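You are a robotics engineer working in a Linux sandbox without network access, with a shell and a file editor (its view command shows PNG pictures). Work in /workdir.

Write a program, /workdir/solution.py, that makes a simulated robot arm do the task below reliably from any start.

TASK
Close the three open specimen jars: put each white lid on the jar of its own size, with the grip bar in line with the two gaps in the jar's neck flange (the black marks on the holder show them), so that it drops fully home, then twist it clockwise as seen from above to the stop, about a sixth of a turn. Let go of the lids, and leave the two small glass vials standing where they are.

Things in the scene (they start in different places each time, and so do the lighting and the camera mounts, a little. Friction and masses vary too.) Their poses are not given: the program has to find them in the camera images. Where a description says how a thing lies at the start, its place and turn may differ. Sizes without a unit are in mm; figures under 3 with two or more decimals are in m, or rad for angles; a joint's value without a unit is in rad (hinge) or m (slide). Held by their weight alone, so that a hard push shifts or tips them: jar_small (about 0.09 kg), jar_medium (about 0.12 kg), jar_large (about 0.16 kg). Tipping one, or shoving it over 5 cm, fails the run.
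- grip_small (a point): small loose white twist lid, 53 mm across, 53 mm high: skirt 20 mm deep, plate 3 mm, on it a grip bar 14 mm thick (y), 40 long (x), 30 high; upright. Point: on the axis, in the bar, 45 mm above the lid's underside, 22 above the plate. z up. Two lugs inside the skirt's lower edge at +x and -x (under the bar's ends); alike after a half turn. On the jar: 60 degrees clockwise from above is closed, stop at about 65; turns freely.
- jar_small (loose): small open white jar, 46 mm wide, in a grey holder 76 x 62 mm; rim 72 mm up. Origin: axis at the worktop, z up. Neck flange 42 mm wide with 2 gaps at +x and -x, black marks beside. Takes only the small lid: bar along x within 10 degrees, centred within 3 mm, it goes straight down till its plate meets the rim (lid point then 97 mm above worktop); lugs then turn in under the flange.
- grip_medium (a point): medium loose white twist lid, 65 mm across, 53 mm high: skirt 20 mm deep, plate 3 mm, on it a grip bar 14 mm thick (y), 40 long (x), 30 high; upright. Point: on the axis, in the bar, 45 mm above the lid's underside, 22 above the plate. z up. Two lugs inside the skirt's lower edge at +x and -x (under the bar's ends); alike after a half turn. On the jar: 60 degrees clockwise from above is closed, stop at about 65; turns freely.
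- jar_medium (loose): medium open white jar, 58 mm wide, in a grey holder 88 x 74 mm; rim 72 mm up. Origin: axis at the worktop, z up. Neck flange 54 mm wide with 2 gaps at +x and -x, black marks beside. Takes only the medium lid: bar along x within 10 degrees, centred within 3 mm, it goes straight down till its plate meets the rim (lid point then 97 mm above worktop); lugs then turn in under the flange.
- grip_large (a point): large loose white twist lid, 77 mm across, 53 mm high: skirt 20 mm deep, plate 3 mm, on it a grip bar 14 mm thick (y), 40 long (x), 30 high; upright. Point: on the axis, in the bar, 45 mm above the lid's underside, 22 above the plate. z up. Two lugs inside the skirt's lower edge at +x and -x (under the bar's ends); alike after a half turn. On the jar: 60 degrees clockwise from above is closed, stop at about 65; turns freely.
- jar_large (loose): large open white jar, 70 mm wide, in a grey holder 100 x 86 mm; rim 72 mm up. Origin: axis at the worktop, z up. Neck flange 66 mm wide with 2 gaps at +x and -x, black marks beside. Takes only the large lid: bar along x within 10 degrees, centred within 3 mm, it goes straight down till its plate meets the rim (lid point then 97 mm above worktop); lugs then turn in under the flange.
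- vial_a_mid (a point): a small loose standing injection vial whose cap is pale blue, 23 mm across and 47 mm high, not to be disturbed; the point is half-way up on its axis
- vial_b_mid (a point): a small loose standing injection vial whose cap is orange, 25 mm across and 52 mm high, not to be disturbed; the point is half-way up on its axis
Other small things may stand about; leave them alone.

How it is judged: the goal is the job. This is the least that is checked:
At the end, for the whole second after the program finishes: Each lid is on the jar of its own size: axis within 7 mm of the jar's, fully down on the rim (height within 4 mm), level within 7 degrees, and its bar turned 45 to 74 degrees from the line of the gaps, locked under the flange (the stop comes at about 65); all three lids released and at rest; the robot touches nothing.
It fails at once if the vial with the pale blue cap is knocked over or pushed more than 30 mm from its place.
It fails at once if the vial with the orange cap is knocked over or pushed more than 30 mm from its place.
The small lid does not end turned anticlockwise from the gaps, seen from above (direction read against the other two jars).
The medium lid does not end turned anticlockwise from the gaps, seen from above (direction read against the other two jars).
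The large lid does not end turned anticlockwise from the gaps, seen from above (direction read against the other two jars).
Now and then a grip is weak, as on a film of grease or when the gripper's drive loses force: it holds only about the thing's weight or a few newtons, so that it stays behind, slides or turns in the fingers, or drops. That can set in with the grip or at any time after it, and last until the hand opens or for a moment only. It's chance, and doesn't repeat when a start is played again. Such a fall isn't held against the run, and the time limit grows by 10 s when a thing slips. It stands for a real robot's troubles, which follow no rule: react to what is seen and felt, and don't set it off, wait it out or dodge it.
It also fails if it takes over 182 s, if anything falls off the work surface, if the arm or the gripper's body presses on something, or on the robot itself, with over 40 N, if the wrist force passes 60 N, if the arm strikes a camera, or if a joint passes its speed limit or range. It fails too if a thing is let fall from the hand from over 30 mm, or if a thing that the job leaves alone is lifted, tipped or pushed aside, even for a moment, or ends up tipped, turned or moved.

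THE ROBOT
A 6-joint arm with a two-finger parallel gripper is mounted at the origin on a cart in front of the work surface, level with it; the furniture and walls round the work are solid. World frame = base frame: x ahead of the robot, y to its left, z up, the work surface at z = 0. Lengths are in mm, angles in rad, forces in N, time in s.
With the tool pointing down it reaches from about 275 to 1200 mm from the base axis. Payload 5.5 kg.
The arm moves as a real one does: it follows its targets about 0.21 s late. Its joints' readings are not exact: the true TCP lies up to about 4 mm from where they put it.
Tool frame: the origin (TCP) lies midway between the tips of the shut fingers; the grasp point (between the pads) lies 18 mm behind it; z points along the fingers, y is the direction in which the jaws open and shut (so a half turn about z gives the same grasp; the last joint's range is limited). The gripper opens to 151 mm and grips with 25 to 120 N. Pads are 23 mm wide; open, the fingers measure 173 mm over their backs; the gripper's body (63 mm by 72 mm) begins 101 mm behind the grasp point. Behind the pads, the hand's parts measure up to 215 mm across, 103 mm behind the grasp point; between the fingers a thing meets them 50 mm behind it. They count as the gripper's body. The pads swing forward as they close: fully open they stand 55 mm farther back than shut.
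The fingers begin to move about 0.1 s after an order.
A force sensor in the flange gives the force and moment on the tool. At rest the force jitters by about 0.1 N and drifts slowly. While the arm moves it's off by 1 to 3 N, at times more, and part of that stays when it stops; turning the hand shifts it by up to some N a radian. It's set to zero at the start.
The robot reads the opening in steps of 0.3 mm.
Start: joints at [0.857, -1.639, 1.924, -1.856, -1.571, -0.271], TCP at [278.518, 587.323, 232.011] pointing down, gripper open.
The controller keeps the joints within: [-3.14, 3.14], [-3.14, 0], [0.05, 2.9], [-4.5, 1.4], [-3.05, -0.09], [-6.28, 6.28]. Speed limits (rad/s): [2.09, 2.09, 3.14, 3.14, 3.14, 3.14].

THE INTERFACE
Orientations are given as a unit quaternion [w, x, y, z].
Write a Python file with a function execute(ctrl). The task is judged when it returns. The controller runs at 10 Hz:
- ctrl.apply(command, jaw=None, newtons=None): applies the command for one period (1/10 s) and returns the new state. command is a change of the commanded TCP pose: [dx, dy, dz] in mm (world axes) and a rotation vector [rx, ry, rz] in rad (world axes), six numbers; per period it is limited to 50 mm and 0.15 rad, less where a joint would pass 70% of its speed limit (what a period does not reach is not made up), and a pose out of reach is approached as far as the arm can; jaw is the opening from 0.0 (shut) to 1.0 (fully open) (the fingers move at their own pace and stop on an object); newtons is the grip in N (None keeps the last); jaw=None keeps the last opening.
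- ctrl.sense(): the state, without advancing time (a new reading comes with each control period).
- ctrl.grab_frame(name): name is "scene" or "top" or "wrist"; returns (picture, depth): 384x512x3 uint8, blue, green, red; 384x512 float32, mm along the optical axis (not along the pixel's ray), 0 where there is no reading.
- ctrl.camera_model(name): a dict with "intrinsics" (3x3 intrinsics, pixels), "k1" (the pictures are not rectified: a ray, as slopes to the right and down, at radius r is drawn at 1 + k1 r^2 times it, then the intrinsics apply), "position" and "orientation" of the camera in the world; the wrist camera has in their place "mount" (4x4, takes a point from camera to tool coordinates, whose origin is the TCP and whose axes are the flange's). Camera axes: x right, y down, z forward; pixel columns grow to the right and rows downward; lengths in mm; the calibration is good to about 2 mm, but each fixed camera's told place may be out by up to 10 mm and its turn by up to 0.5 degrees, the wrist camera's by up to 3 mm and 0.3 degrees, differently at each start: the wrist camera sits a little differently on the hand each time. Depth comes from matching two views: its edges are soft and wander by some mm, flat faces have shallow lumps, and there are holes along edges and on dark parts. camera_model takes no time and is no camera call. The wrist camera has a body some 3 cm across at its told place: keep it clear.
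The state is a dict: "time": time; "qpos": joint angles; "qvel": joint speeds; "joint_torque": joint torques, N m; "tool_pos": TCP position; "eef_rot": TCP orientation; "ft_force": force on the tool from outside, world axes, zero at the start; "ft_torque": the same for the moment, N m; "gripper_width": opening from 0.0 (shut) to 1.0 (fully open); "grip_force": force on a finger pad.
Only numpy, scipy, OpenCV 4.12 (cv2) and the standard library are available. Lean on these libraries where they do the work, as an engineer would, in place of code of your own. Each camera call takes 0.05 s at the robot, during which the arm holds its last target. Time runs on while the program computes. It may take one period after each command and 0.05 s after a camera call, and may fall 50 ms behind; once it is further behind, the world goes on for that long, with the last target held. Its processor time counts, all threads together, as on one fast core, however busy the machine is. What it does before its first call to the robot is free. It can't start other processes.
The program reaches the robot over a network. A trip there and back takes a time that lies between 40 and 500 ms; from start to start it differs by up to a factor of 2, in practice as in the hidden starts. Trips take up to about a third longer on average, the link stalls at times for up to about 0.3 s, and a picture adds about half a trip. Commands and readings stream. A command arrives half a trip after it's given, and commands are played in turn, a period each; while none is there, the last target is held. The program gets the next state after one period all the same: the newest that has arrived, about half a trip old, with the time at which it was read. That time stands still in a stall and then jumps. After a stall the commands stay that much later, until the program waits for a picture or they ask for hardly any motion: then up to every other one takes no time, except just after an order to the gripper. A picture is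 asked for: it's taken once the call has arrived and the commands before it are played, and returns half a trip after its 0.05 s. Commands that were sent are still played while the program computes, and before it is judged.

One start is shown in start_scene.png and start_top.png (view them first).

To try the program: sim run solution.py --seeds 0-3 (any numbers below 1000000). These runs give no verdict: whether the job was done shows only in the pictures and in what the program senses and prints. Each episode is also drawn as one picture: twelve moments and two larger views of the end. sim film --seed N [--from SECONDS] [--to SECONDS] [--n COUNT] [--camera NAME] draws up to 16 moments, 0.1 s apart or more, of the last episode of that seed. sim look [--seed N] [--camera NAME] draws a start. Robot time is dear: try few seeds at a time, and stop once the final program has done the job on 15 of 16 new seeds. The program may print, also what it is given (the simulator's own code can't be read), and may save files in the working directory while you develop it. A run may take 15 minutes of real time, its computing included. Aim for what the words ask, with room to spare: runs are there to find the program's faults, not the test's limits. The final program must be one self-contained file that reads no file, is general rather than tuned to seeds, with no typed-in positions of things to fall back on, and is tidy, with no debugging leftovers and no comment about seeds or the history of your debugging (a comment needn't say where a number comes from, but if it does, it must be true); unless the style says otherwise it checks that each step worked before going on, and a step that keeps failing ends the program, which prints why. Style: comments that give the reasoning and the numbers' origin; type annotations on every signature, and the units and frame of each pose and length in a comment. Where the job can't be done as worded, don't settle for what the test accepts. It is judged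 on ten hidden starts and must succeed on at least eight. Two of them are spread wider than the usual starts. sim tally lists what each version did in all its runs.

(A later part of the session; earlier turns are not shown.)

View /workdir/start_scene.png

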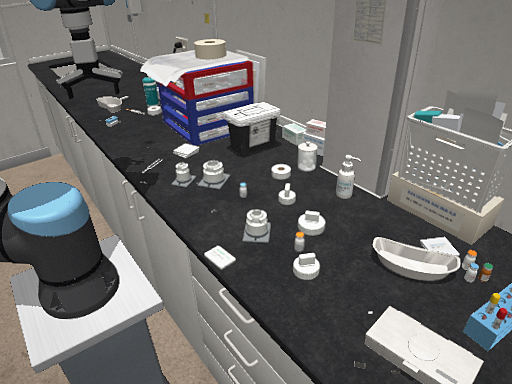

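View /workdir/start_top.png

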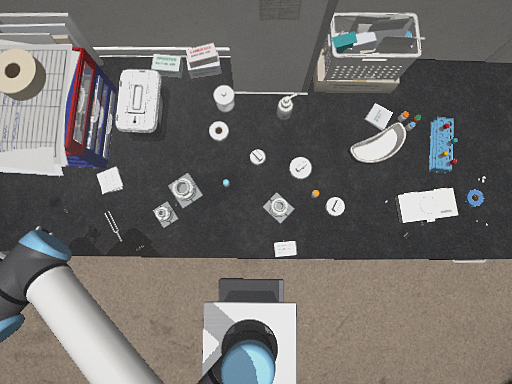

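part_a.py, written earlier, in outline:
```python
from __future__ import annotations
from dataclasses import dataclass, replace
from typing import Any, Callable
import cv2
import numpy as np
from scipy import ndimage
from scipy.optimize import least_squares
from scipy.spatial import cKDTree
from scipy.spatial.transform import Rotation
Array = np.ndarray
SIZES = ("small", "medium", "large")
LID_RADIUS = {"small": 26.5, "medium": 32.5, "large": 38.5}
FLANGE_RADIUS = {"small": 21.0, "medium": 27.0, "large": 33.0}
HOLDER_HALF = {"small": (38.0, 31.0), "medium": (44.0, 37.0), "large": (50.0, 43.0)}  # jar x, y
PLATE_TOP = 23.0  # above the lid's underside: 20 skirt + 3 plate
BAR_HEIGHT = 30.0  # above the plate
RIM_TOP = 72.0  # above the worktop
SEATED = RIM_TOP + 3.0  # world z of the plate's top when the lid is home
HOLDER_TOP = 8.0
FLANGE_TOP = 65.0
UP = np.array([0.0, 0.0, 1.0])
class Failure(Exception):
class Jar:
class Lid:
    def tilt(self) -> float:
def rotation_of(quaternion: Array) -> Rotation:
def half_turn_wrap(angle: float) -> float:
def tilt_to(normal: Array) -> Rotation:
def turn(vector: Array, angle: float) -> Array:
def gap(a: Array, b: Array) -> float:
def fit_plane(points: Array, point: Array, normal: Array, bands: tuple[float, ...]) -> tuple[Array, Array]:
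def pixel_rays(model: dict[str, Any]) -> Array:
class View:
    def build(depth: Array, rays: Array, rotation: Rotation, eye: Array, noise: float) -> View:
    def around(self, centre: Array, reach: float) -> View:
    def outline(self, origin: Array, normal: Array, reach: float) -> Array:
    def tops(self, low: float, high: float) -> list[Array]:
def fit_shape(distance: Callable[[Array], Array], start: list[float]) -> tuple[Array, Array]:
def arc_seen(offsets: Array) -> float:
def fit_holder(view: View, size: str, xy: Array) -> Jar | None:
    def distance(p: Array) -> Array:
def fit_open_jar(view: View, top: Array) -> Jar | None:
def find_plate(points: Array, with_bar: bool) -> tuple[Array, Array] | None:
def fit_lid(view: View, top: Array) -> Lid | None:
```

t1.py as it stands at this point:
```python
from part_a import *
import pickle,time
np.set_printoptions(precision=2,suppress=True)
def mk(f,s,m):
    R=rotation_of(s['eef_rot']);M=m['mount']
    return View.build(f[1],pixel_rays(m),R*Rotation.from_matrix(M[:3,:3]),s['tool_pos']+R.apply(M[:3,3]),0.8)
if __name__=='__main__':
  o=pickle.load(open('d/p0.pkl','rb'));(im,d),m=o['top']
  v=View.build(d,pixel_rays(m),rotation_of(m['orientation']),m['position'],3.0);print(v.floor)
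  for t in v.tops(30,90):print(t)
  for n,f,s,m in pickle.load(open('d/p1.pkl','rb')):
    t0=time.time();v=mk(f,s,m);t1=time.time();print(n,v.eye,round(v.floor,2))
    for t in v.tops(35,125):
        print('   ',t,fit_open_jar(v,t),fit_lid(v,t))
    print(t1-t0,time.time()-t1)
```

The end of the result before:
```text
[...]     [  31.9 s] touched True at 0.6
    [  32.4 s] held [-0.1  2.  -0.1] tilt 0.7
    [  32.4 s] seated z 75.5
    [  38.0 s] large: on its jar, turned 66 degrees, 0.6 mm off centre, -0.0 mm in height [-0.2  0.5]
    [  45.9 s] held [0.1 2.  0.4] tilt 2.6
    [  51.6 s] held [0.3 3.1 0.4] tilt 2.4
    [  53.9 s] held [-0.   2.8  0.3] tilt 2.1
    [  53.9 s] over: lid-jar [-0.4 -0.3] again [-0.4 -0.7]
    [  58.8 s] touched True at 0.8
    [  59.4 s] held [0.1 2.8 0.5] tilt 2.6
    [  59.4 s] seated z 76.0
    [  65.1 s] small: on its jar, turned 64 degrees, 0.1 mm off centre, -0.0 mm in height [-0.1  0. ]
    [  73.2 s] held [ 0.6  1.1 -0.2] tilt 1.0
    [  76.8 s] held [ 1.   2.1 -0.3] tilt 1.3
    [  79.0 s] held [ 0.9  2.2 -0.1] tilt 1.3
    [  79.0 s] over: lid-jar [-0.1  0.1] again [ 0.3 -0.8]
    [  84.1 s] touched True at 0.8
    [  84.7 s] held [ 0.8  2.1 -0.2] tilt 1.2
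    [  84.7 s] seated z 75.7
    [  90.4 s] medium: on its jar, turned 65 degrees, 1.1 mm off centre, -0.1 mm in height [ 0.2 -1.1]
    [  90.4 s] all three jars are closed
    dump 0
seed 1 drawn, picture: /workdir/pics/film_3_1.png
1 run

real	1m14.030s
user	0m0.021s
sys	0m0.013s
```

View /workdir/pics/film_3_1.png

```bash
cd /workdir; cat > lg.py <<'E'
import pickle,sys,numpy as np
from part_a import rotation_of
np.set_printoptions(precision=2,suppress=True,linewidth=200)
log,fr=pickle.load(open(f'd/r{sys.argv[1]}.pkl','rb'))
z=232.01
for c,j,s in log:
    z+=c[2]
    if float(sys.argv[2])<s['time']<float(sys.argv[3]):
        x=rotation_of(s['eef_rot']).as_matrix()[:,0]
        print(f"{s['time']:.2f} cz {z:.1f}",s['tool_pos'],f"{np.degrees(np.arctan2(x[1],x[0])):.1f}",s['ft_force'],(s['ft_torque']*1000).round(),f"w {s['gripper_width']*151:.1f} g {s['grip_force']:.1f}")
E
python3 lg.py 0 16.8 19.5; python3 lg.py 0 29.5 35.3; python3 lg.py 0 57.5 62
cat > fr.py <<'E'
import pickle,sys,numpy as np,cv2
log,fr=pickle.load(open(f'd/r{sys.argv[1]}.pkl','rb'))
t0,t1=float(sys.argv[2]),float(sys.argv[3])
ims=[]
for n,(im,d),s,m in fr:
    if t0<s['time']<t1:
        dv=cv2.applyColorMap(np.clip((d-180)*1.2,0,255).astype(np.uint8),cv2.COLORMAP_TURBO);dv[d==0]=0
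        im=im.copy();cv2.putText(im,f"{s['time']:.1f}",(5,20),0,.7,(0,255,255),2);ims.append(np.vstack([im[:300],dv[:300]]))
ims=ims[:8]
while len(ims)%4: ims.append(ims[0]*0)
cv2.imwrite('m.png',np.vstack([np.hstack(ims[i:i+4]) for i in range(0,len(ims),4)]))
E
python3 fr.py 0 19 60
```

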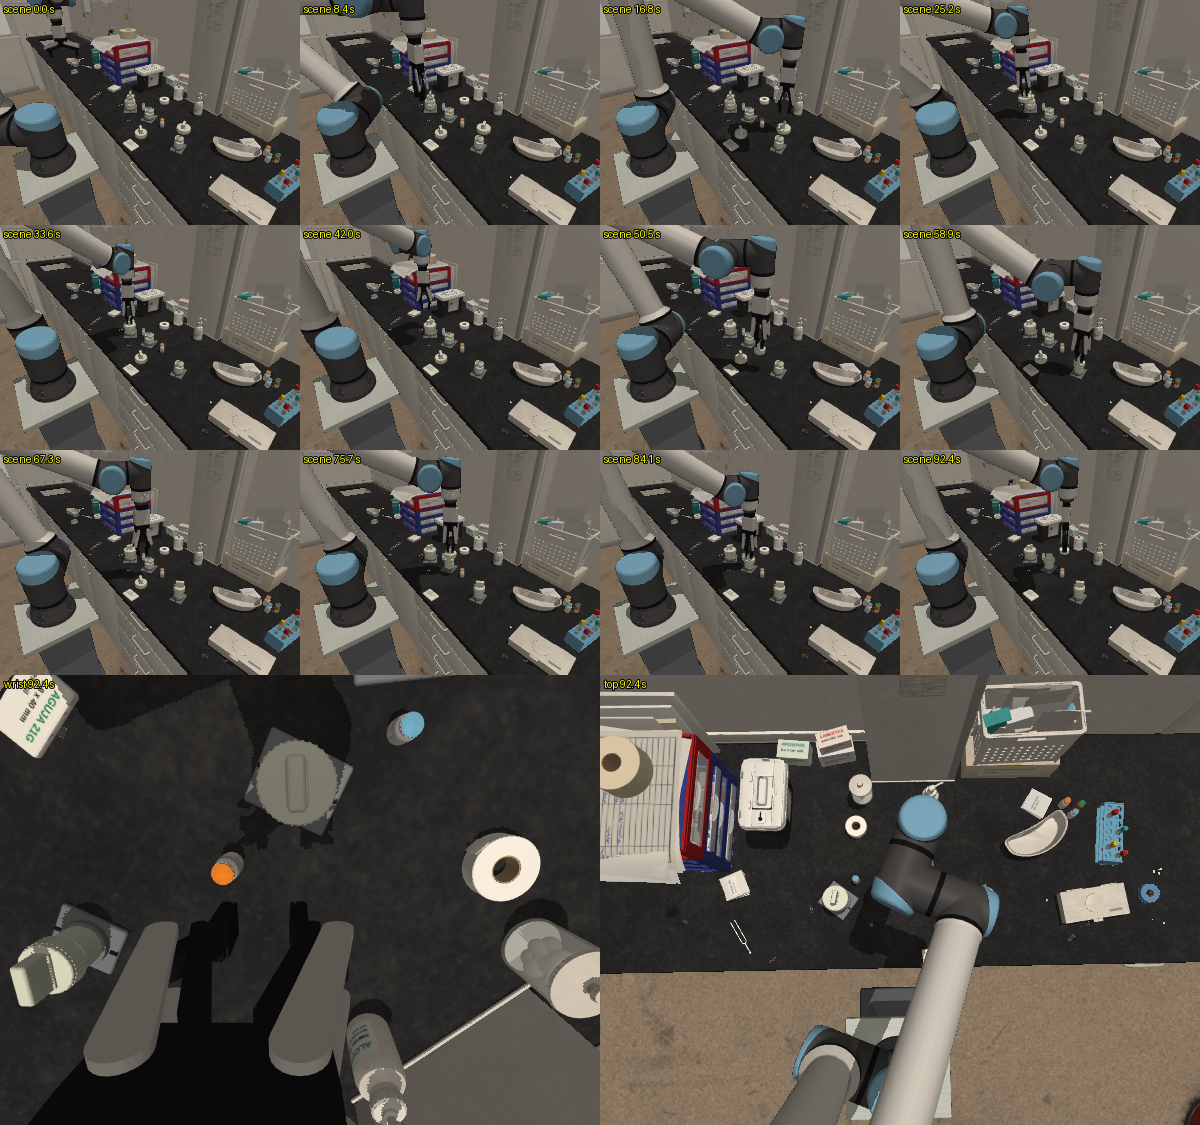

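```text
16.81 cz 75.2 [ 628.11 -183.94  121.65] 35.8 [-2.23 -0.47  0.31] [ 20. -81.  -3.] w 36.1 g 0.0
16.91 cz 61.7 [ 631.3  -182.72  117.57] 35.8 [-1.78 -1.06  0.46] [ -1. -48.   5.] w 36.1 g 0.0
17.01 cz 49.3 [ 632.86 -182.16  111.12] 35.8 [-1.93 -0.97  1.07] [ -2. -15.   4.] w 36.1 g 0.0
17.08 cz 39.1 [ 633.47 -181.96  104.57] 35.8 [-2.28 -1.09  0.25] [-9. -6. -8.] w 36.1 g 0.0
17.20 cz 32.2 [ 633.98 -181.83   92.  ] 35.8 [-2.29 -0.4  -0.15] [-12.  -1.   4.] w 36.1 g 0.0
17.28 cz 29.6 [ 634.16 -181.79   81.84] 35.8 [-1.68 -1.3   0.15] [-19.   1. -11.] w 36.1 g 0.0
17.41 cz 29.6 [ 634.28 -181.74   66.11] 35.8 [-2.56 -1.35 -0.19] [-16.   3.  -4.] w 36.1 g 0.0
17.51 cz 29.6 [ 634.28 -181.69   54.31] 35.8 [-1.97 -1.05 -0.68] [-22.   8.  -9.] w 36.1 g 0.0
17.61 cz 29.6 [ 634.22 -181.62   44.36] 35.8 [-2.97 -0.68 -0.16] [-16.   3.   1.] w 36.1 g 0.0
17.69 cz 29.6 [ 634.15 -181.56   38.23] 35.8 [-1.94 -0.19 -0.45] [-15.   4.  -2.] w 36.1 g 0.0
17.79 cz 29.6 [ 634.11 -181.52   33.71] 35.8 [-1.96 -0.61 -0.08] [-21. -10.   9.] w 36.1 g 0.0
17.89 cz 29.6 [ 634.15 -181.53   31.49] 35.8 [-1.9  -0.5   0.51] [-13.   5.  -7.] w 36.1 g 0.0
18.01 cz 29.6 [ 634.19 -181.54   30.36] 35.8 [-2.35 -0.69  0.2 ] [-14.   5.  -4.] w 36.1 g 0.0
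18.11 cz 29.6 [ 634.21 -181.55   29.96] 35.8 [-2.1  -0.69  0.33] [-13.  -1.   1.] w 36.1 g 0.0
18.17 cz 29.6 [ 634.22 -181.55   29.84] 35.8 [-2.28 -0.93  0.45] [-25.   4.   7.] w 36.1 g 0.0
18.31 cz 29.6 [ 634.22 -181.56   29.7 ] 35.8 [-2.13 -1.12  0.42] [-15.   1.   4.] w 36.1 g 0.0
18.36 cz 29.6 [ 634.23 -181.56   29.68] 35.8 [-2.25 -0.89  0.37] [-26.  16.   1.] w 36.1 g 0.0
18.50 cz 29.6 [ 634.23 -181.56   29.65] 35.8 [-2.31 -1.01  0.6 ] [-15.  -1.  -6.] w 36.1 g 0.0
18.60 cz 29.6 [ 634.23 -181.56   29.64] 35.8 [-2.39 -0.93  0.4 ] [-21.  -0.  -9.] w 28.3 g 0.0
18.70 cz 29.6 [ 634.27 -181.6    29.69] 35.8 [-11.03   2.73  32.09] [1458. 3283. -202.] w 12.8 g 27.9
18.79 cz 29.6 [ 634.51 -181.74   29.93] 35.8 [-2.1  -1.34  3.38] [-80. -18. -15.] w 12.5 g 31.3
18.91 cz 29.6 [ 634.51 -181.74   29.93] 35.8 [-1.93 -1.36  3.19] [-69.  -4. -15.] w 12.5 g 31.3
18.98 cz 29.6 [ 634.51 -181.75   29.93] 35.8 [-2.08 -1.37  3.34] [-81. -13.  -5.] w 12.5 g 31.3
19.08 cz 33.5 [ 634.51 -181.74   29.93] 35.8 [-2.05 -1.27  3.39] [-71. -18. -20.] w 12.5 g 31.3
19.20 cz 42.1 [ 634.51 -181.74   29.93] 35.8 [-2.04 -1.31  3.36] [-80. -16. -20.] w 12.5 g 31.3
19.29 cz 50.7 [ 634.51 -181.74   29.93] 35.8 [-1.95 -1.26  3.2 ] [-83. -13.  -3.] w 12.5 g 31.3
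19.40 cz 54.6 [ 634.5  -181.74   29.96] 35.8 [-1.43 -1.59  1.21] [-119. -177.  -12.] w 12.5 g 31.0
29.51 cz 87.2 [514.69 181.97  92.68] 56.8 [-0.2   0.12 -0.13] [  1. -20.  10.] w 12.5 g 30.8
29.61 cz 86.0 [514.69 181.97  91.88] 56.8 [-0.01 -0.18 -0.01] [  3. -22.  -3.] w 12.5 g 30.8
29.70 cz 84.8 [514.68 181.97  90.96] 56.8 [-0.18 -0.14 -0.36] [  3. -26.  -3.] w 12.5 g 30.8
29.77 cz 83.6 [514.68 181.97  90.23] 56.8 [-0.75 -0.22 -0.26] [  1. -17. -18.] w 12.5 g 30.8
29.89 cz 83.2 [514.67 181.97  88.79] 56.8 [-0.14 -0.33 -0.06] [-10. -16.  -1.] w 12.5 g 30.8
30.01 cz 83.2 [514.67 181.97  87.41] 56.8 [-0.22 -0.06  0.17] [  4. -20.  -7.] w 12.5 g 30.8
30.09 cz 83.2 [514.67 181.97  86.42] 56.8 [-0.62 -0.18 -0.07] [10. -6. -4.] w 12.5 g 30.8
30.20 cz 83.2 [514.67 181.97  85.14] 56.8 [-0.56 -0.05 -0.48] [-15. -21.  11.] w 12.5 g 30.8
30.28 cz 83.2 [514.65 181.97  84.33] 56.8 [-0.39 -0.11 -0.29] [ -1. -15.   1.] w 12.5 g 30.8
30.41 cz 83.2 [514.64 181.97  83.6 ] 56.8 [-0.27  0.19 -0.12] [ -2. -13.  18.] w 12.5 g 30.8
30.48 cz 83.2 [514.65 181.97  83.38] 56.8 [-0.17  0.24 -0.26] [ -8. -22.  16.] w 12.5 g 30.8
30.61 cz 83.2 [514.66 181.97  83.22] 56.8 [-0.32  0.38  0.04] [ 9. -9. 10.] w 12.5 g 30.8
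30.71 cz 82.9 [514.66 181.97  83.16] 56.8 [-0.32  0.2   0.03] [ -2. -16.  -6.] w 12.5 g 30.8
30.81 cz 82.7 [514.67 181.97  83.14] 56.8 [-0.31  0.15 -0.06] [ -3. -16.   4.] w 12.5 g 30.8
30.90 cz 82.4 [514.67 181.97  83.13] 56.8 [-0.35  0.11 -0.21] [-1. -1.  4.] w 12.5 g 30.8
30.99 cz 82.2 [514.67 181.97  83.12] 56.8 [-0.23 -0.03 -0.14] [  4. -10.   9.] w 12.5 g 30.8
31.10 cz 81.9 [514.67 181.97  83.04] 56.8 [-0.03  0.08 -0.17] [ 3. -4. -2.] w 12.5 g 30.8
31.20 cz 81.7 [514.67 181.97  82.88] 56.8 [-0.24  0.34 -0.03] [ 10. -14.  -2.] w 12.5 g 30.8
31.29 cz 81.4 [514.67 181.97  82.69] 56.8 [-0.39 -0.07 -0.02] [ -4. -18.  11.] w 12.5 g 30.8
31.41 cz 81.2 [514.67 181.97  82.42] 56.8 [-0.21 -0.31 -0.02] [ -0. -18.   1.] w 12.5 g 30.8
31.50 cz 80.9 [514.67 181.97  82.2 ] 56.8 [-0.63 -0.29  0.12] [ -2. -11.   1.] w 12.5 g 30.8
31.61 cz 80.7 [514.67 181.97  81.93] 56.8 [-0.63 -0.35 -0.02] [  1. -16.   7.] w 12.5 g 30.8
31.68 cz 80.4 [514.73 181.97  81.83] 56.8 [-1.31 -0.19  2.54] [-23. 254.   5.] w 12.5 g 31.2
31.81 cz 80.2 [514.96 181.97  81.75] 56.9 [-2.68 -0.35  6.69] [-64. 677.  23.] w 12.5 g 31.8
31.89 cz 82.2 [515.11 181.98  81.71] 56.9 [-3.41 -0.35  9.65] [-69. 986.  12.] w 12.5 g 32.2
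32.00 cz 82.2 [515.32 181.98  81.66] 56.9 [-4.38 -0.44 13.58] [ -76. 1388.   10.] w 12.5 g 32.8
32.10 cz 82.2 [515.5  181.99  81.62] 56.9 [-5.5  -0.47 16.84] [ -80. 1784.    9.] w 12.5 g 33.3
32.21 cz 82.2 [515.66 182.    81.62] 56.9 [-5.33 -0.4  17.21] [ -50. 1749.   12.] w 12.5 g 33.3
32.31 cz 82.2 [515.45 182.    81.76] 56.9 [0.28 0.06 3.6 ] [  91. -446.   16.] w 12.5 g 31.3
32.40 cz 82.2 [515.01 181.98  81.85] 56.8 [-0.33 -0.07  0.6 ] [  26. -133.   18.] w 12.5 g 30.9
33.06 cz 82.2 [514.66 181.97  82.2 ] 56.8 [-0.61 -0.24 -0.14] [-8. -6.  0.] w 12.5 g 30.7
33.16 cz 82.2 [514.67 181.97  82.21] 56.8 [-0.72 -0.16 -0.18] [  8. -15.   3.] w 12.5 g 30.7
33.27 cz 82.2 [514.66 181.97  82.21] 56.8 [-0.66 -0.24 -0.28] [ 2. -1.  5.] w 12.5 g 30.7
33.37 cz 82.2 [514.66 181.97  82.21] 56.7 [-0.77 -0.24 -0.2 ] [ -5. -10.  -1.] w 12.5 g 30.7
33.46 cz 82.2 [514.66 181.97  82.21] 56.4 [-0.66 -0.21 -0.35] [-17.  -5.  12.] w 12.5 g 30.7
33.52 cz 82.2 [514.66 181.97  82.21] 55.8 [-1.24  0.17 -0.29] [ -2. -18.  14.] w 12.5 g 30.7
33.62 cz 82.2 [514.66 181.97  82.21] 54.2 [-0.63 -0.22 -0.25] [-11.  -9.   1.] w 12.5 g 30.7
33.77 cz 82.2 [514.67 181.97  82.21] 49.6 [-0.21 -0.46 -0.87] [ -1.  -6. -11.] w 12.5 g 30.7
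33.87 cz 82.2 [514.66 181.97  82.21] 45.1 [-1.25 -0.51 -0.34] [-19.  -2.  -4.] w 12.5 g 30.7
33.96 cz 82.2 [514.67 181.97  82.21] 40.3 [-1.45 -1.46 -0.66] [-10.  -4.  -5.] w 12.5 g 30.7
34.07 cz 82.2 [514.67 181.97  82.21] 33.9 [-2.22 -1.55 -0.4 ] [-4. -2.  0.] w 12.5 g 30.7
34.16 cz 82.2 [514.66 181.97  82.21] 28.1 [-3.28 -0.97 -0.55] [ -5. -11.  -9.] w 12.5 g 30.7
34.27 cz 82.2 [514.67 181.97  82.21] 21.1 [-4.13 -0.8  -0.41] [-17.  11. -12.] w 12.5 g 30.7
34.35 cz 82.2 [514.66 181.97  82.21] 15.7 [-3.59 -1.46 -0.55] [-10.  -1. -15.] w 12.5 g 30.7
34.42 cz 82.2 [514.67 181.97  82.21] 11.5 [-4.38 -0.55 -1.26] [-13.  -4.  -9.] w 12.5 g 30.7
34.57 cz 82.2 [514.66 181.97  82.21] 2.8 [-5.   -0.66  0.24] [-11.   7. -47.] w 12.5 g 30.7
34.67 cz 82.2 [514.67 181.97  82.21] -2.0 [-5.81 -0.66 -0.49] [-14.  27. -42.] w 12.5 g 30.7
34.77 cz 82.2 [514.66 181.97  82.21] -5.8 [-5.77 -0.8  -0.45] [-10.  14. -52.] w 12.5 g 30.7
34.86 cz 82.2 [514.67 181.99  82.21] -8.2 [-5.4  -0.05 -0.52] [132. -35. -34.] w 12.5 g 30.7
34.95 cz 82.2 [514.68 181.99  82.21] -9.6 [-5.73 -0.21 -0.23] [ 29. -17. -27.] w 12.5 g 30.7
35.04 cz 82.2 [514.67 181.97  82.21] -10.4 [-5.79  0.1  -0.42] [  9.   3. -37.] w 12.5 g 30.7
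35.15 cz 82.2 [514.67 181.97  82.21] -10.8 [-5.74  0.2  -0.11] [ -8.  10. -22.] w 12.5 g 30.7
35.25 cz 82.2 [514.66 181.97  82.21] -11.0 [-6.06  0.29 -0.04] [ 10.   3. -27.] w 12.5 g 30.7
57.52 cz 82.9 [ 515.87 -272.19   83.4 ] 24.5 [-3.22 -0.48 -0.13] [-25. -28.   0.] w 12.5 g 30.6
57.62 cz 82.9 [ 515.88 -272.2    83.14] 24.5 [-3.24 -0.68  0.25] [-19. -12.   2.] w 12.5 g 30.6
57.70 cz 82.7 [ 515.88 -272.2    83.02] 24.5 [-3.17 -0.56  0.2 ] [-14. -12.   4.] w 12.5 g 30.6
57.82 cz 82.4 [ 515.89 -272.2    82.94] 24.5 [-2.85 -0.69  0.23] [-23. -10.  -6.] w 12.5 g 30.6
57.92 cz 82.2 [ 515.89 -272.2    82.91] 24.5 [-2.99 -0.36  0.31] [-25. -17. -10.] w 12.5 g 30.6
58.00 cz 81.9 [ 515.89 -272.2    82.9 ] 24.5 [-2.99 -0.57  0.1 ] [-18. -12.  -1.] w 12.5 g 30.6
58.12 cz 81.7 [ 515.89 -272.21   82.83] 24.5 [-3.07 -0.58  0.32] [-27. -19.   0.] w 12.5 g 30.6
58.22 cz 81.4 [ 515.89 -272.21   82.67] 24.5 [-3.21 -0.47  0.17] [-14. -16. -17.] w 12.5 g 30.6
58.33 cz 81.2 [ 515.89 -272.2    82.45] 24.5 [-2.92 -0.31 -0.02] [-30. -12.   6.] w 12.5 g 30.6
58.41 cz 80.9 [ 515.89 -272.21   82.26] 24.5 [-2.91 -0.49 -0.03] [-26.  -5.  -4.] w 12.5 g 30.6
58.51 cz 80.7 [ 515.89 -272.21   82.03] 24.5 [-3.43 -0.65 -0.03] [ -8. -15.  -3.] w 12.5 g 30.6
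58.61 cz 80.4 [ 515.9  -272.21   81.8 ] 24.5 [-3.44 -0.1   2.23] [196. 187. -11.] w 12.5 g 30.9
58.73 cz 80.2 [ 516.04 -272.35   81.73] 24.5 [-4.35  0.6   5.78] [481. 537. -13.] w 12.5 g 31.4
58.82 cz 82.2 [ 516.15 -272.46   81.69] 24.5 [-4.77  1.11  8.25] [641. 723.  -7.] w 12.5 g 31.9
58.92 cz 82.2 [ 516.28 -272.6    81.64] 24.5 [-5.96  2.09 12.54] [1034. 1186.   -7.] w 12.5 g 32.5
59.02 cz 82.2 [ 516.4  -272.71   81.6 ] 24.5 [-6.13  2.04 14.75] [1053. 1213.   -4.] w 12.5 g 32.8
59.09 cz 82.2 [ 516.48 -272.79   81.56] 24.5 [-7.54  3.04 17.8 ] [1428. 1659.   -6.] w 12.5 g 33.3
59.23 cz 82.2 [ 516.43 -272.75   81.72] 24.5 [-2.38 -1.91  3.68] [-425. -342.    2.] w 12.5 g 31.2
59.32 cz 82.2 [ 516.14 -272.46   81.8 ] 24.5 [-2.78 -1.17  0.6 ] [-111.  -81.    1.] w 12.5 g 30.7
59.42 cz 82.2 [ 515.92 -272.24   81.9 ] 24.5 [-2.94 -0.78 -0.42] [-15.  -0. -21.] w 12.5 g 30.6
60.05 cz 82.2 [ 515.89 -272.2    82.18] 24.5 [-3.06 -0.97 -0.63] [-31.  -3.  -7.] w 12.5 g 30.6
60.14 cz 82.2 [ 515.89 -272.2    82.18] 24.5 [-2.99 -0.8  -0.7 ] [-23.   0.   3.] w 12.5 g 30.6
60.26 cz 82.2 [ 515.89 -272.2    82.18] 24.5 [-2.89 -0.61 -0.42] [-23.  -2.  -9.] w 12.5 g 30.6
60.35 cz 82.2 [ 515.89 -272.2    82.19] 24.4 [-2.74 -0.85 -0.56] [-33.  -5. -14.] w 12.5 g 30.6
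60.45 cz 82.2 [ 515.89 -272.2    82.19] 23.9 [-3.58 -1.79 -0.38] [-18.  -3.  -7.] w 12.5 g 30.6
60.53 cz 82.2 [ 515.89 -272.21   82.18] 22.7 [-3.75 -1.16 -0.73] [-22.  -2.  -6.] w 12.5 g 30.6
60.61 cz 82.2 [ 515.89 -272.2    82.19] 21.1 [-3.76 -1.02 -0.3 ] [-22.  -2.   3.] w 12.5 g 30.6
60.76 cz 82.2 [ 515.89 -272.2    82.18] 15.8 [-4.09 -0.33 -0.38] [-31.   5.  -5.] w 12.5 g 30.6
60.86 cz 82.2 [ 515.89 -272.21   82.19] 11.1 [-4.47 -1.22  0.44] [-22.  -3. -11.] w 12.5 g 30.6
60.92 cz 82.2 [ 515.89 -272.21   82.19] 7.5 [-4.43 -0.21 -0.11] [-23.  -1. -16.] w 12.5 g 30.6
61.05 cz 82.2 [ 515.89 -272.2    82.18] -0.0 [-6.03 -0.4  -0.03] [ -7.  -5. -29.] w 12.5 g 30.6
61.14 cz 82.2 [ 515.89 -272.2    82.18] -5.7 [-5.56  0.6  -0.32] [-22.   9. -39.] w 12.5 g 30.6
61.24 cz 82.2 [ 515.89 -272.2    82.18] -11.7 [-6.49 -0.15 -0.44] [-17.  10. -43.] w 12.5 g 30.6
61.35 cz 82.2 [ 515.89 -272.2    82.19] -18.2 [-6.42  0.16 -0.79] [ -9.  15. -53.] w 12.5 g 30.6
61.46 cz 82.2 [ 515.89 -272.2    82.18] -24.4 [-6.66  0.38 -0.25] [-15.  11. -66.] w 12.5 g 30.6
61.56 cz 82.2 [ 515.89 -272.2    82.18] -29.8 [-6.39  0.83 -1.1 ] [-22.   3. -64.] w 12.5 g 30.6
61.65 cz 82.2 [ 515.89 -272.2    82.19] -34.1 [-7.77  1.65 -0.08] [ -4.  24. -79.] w 12.5 g 30.6
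61.75 cz 82.2 [ 515.89 -272.2    82.19] -38.0 [-7.06  1.39 -0.34] [  1.  16. -76.] w 12.5 g 30.6
61.86 cz 82.2 [ 515.9  -272.19   82.19] -40.8 [-7.33  2.25  0.33] [ 29. -58. -91.] w 12.5 g 30.6
61.94 cz 82.2 [ 515.9  -272.2    82.19] -42.0 [-7.48  2.64 -0.02] [-11.   9. -88.] w 12.5 g 30.6
```

View /workdir/m.png

```bash
cd /workdir; cat > t2.py <<'E'
from t1 import *
import sys
log,fr=pickle.load(open(f'd/r{sys.argv[1]}.pkl','rb'))
ims=[]
for n,f,s,m in fr:
    if n!='wrist' or s['gripper_width']>0.12: continue
    v=mk(f,s,m); c=s['tool_pos']-(v.floor+6)*UP
    h=(v.points[...,2]-c[2])[130:250,160:300]
    hv=cv2.applyColorMap(np.clip((h+4)*32,0,255).astype(np.uint8),cv2.COLORMAP_TURBO);hv[~v.solid[130:250,160:300]]//=2
    ims.append(cv2.resize(hv,None,fx=3,fy=3,interpolation=0))
ims=ims[:12]
while len(ims)%4: ims.append(ims[0]*0)
cv2.imwrite('m2.png',np.vstack([np.hstack(ims[i:i+4]) for i in range(0,len(ims),4)]))
E
python3 t2.py 0
```

View /workdir/m2.png

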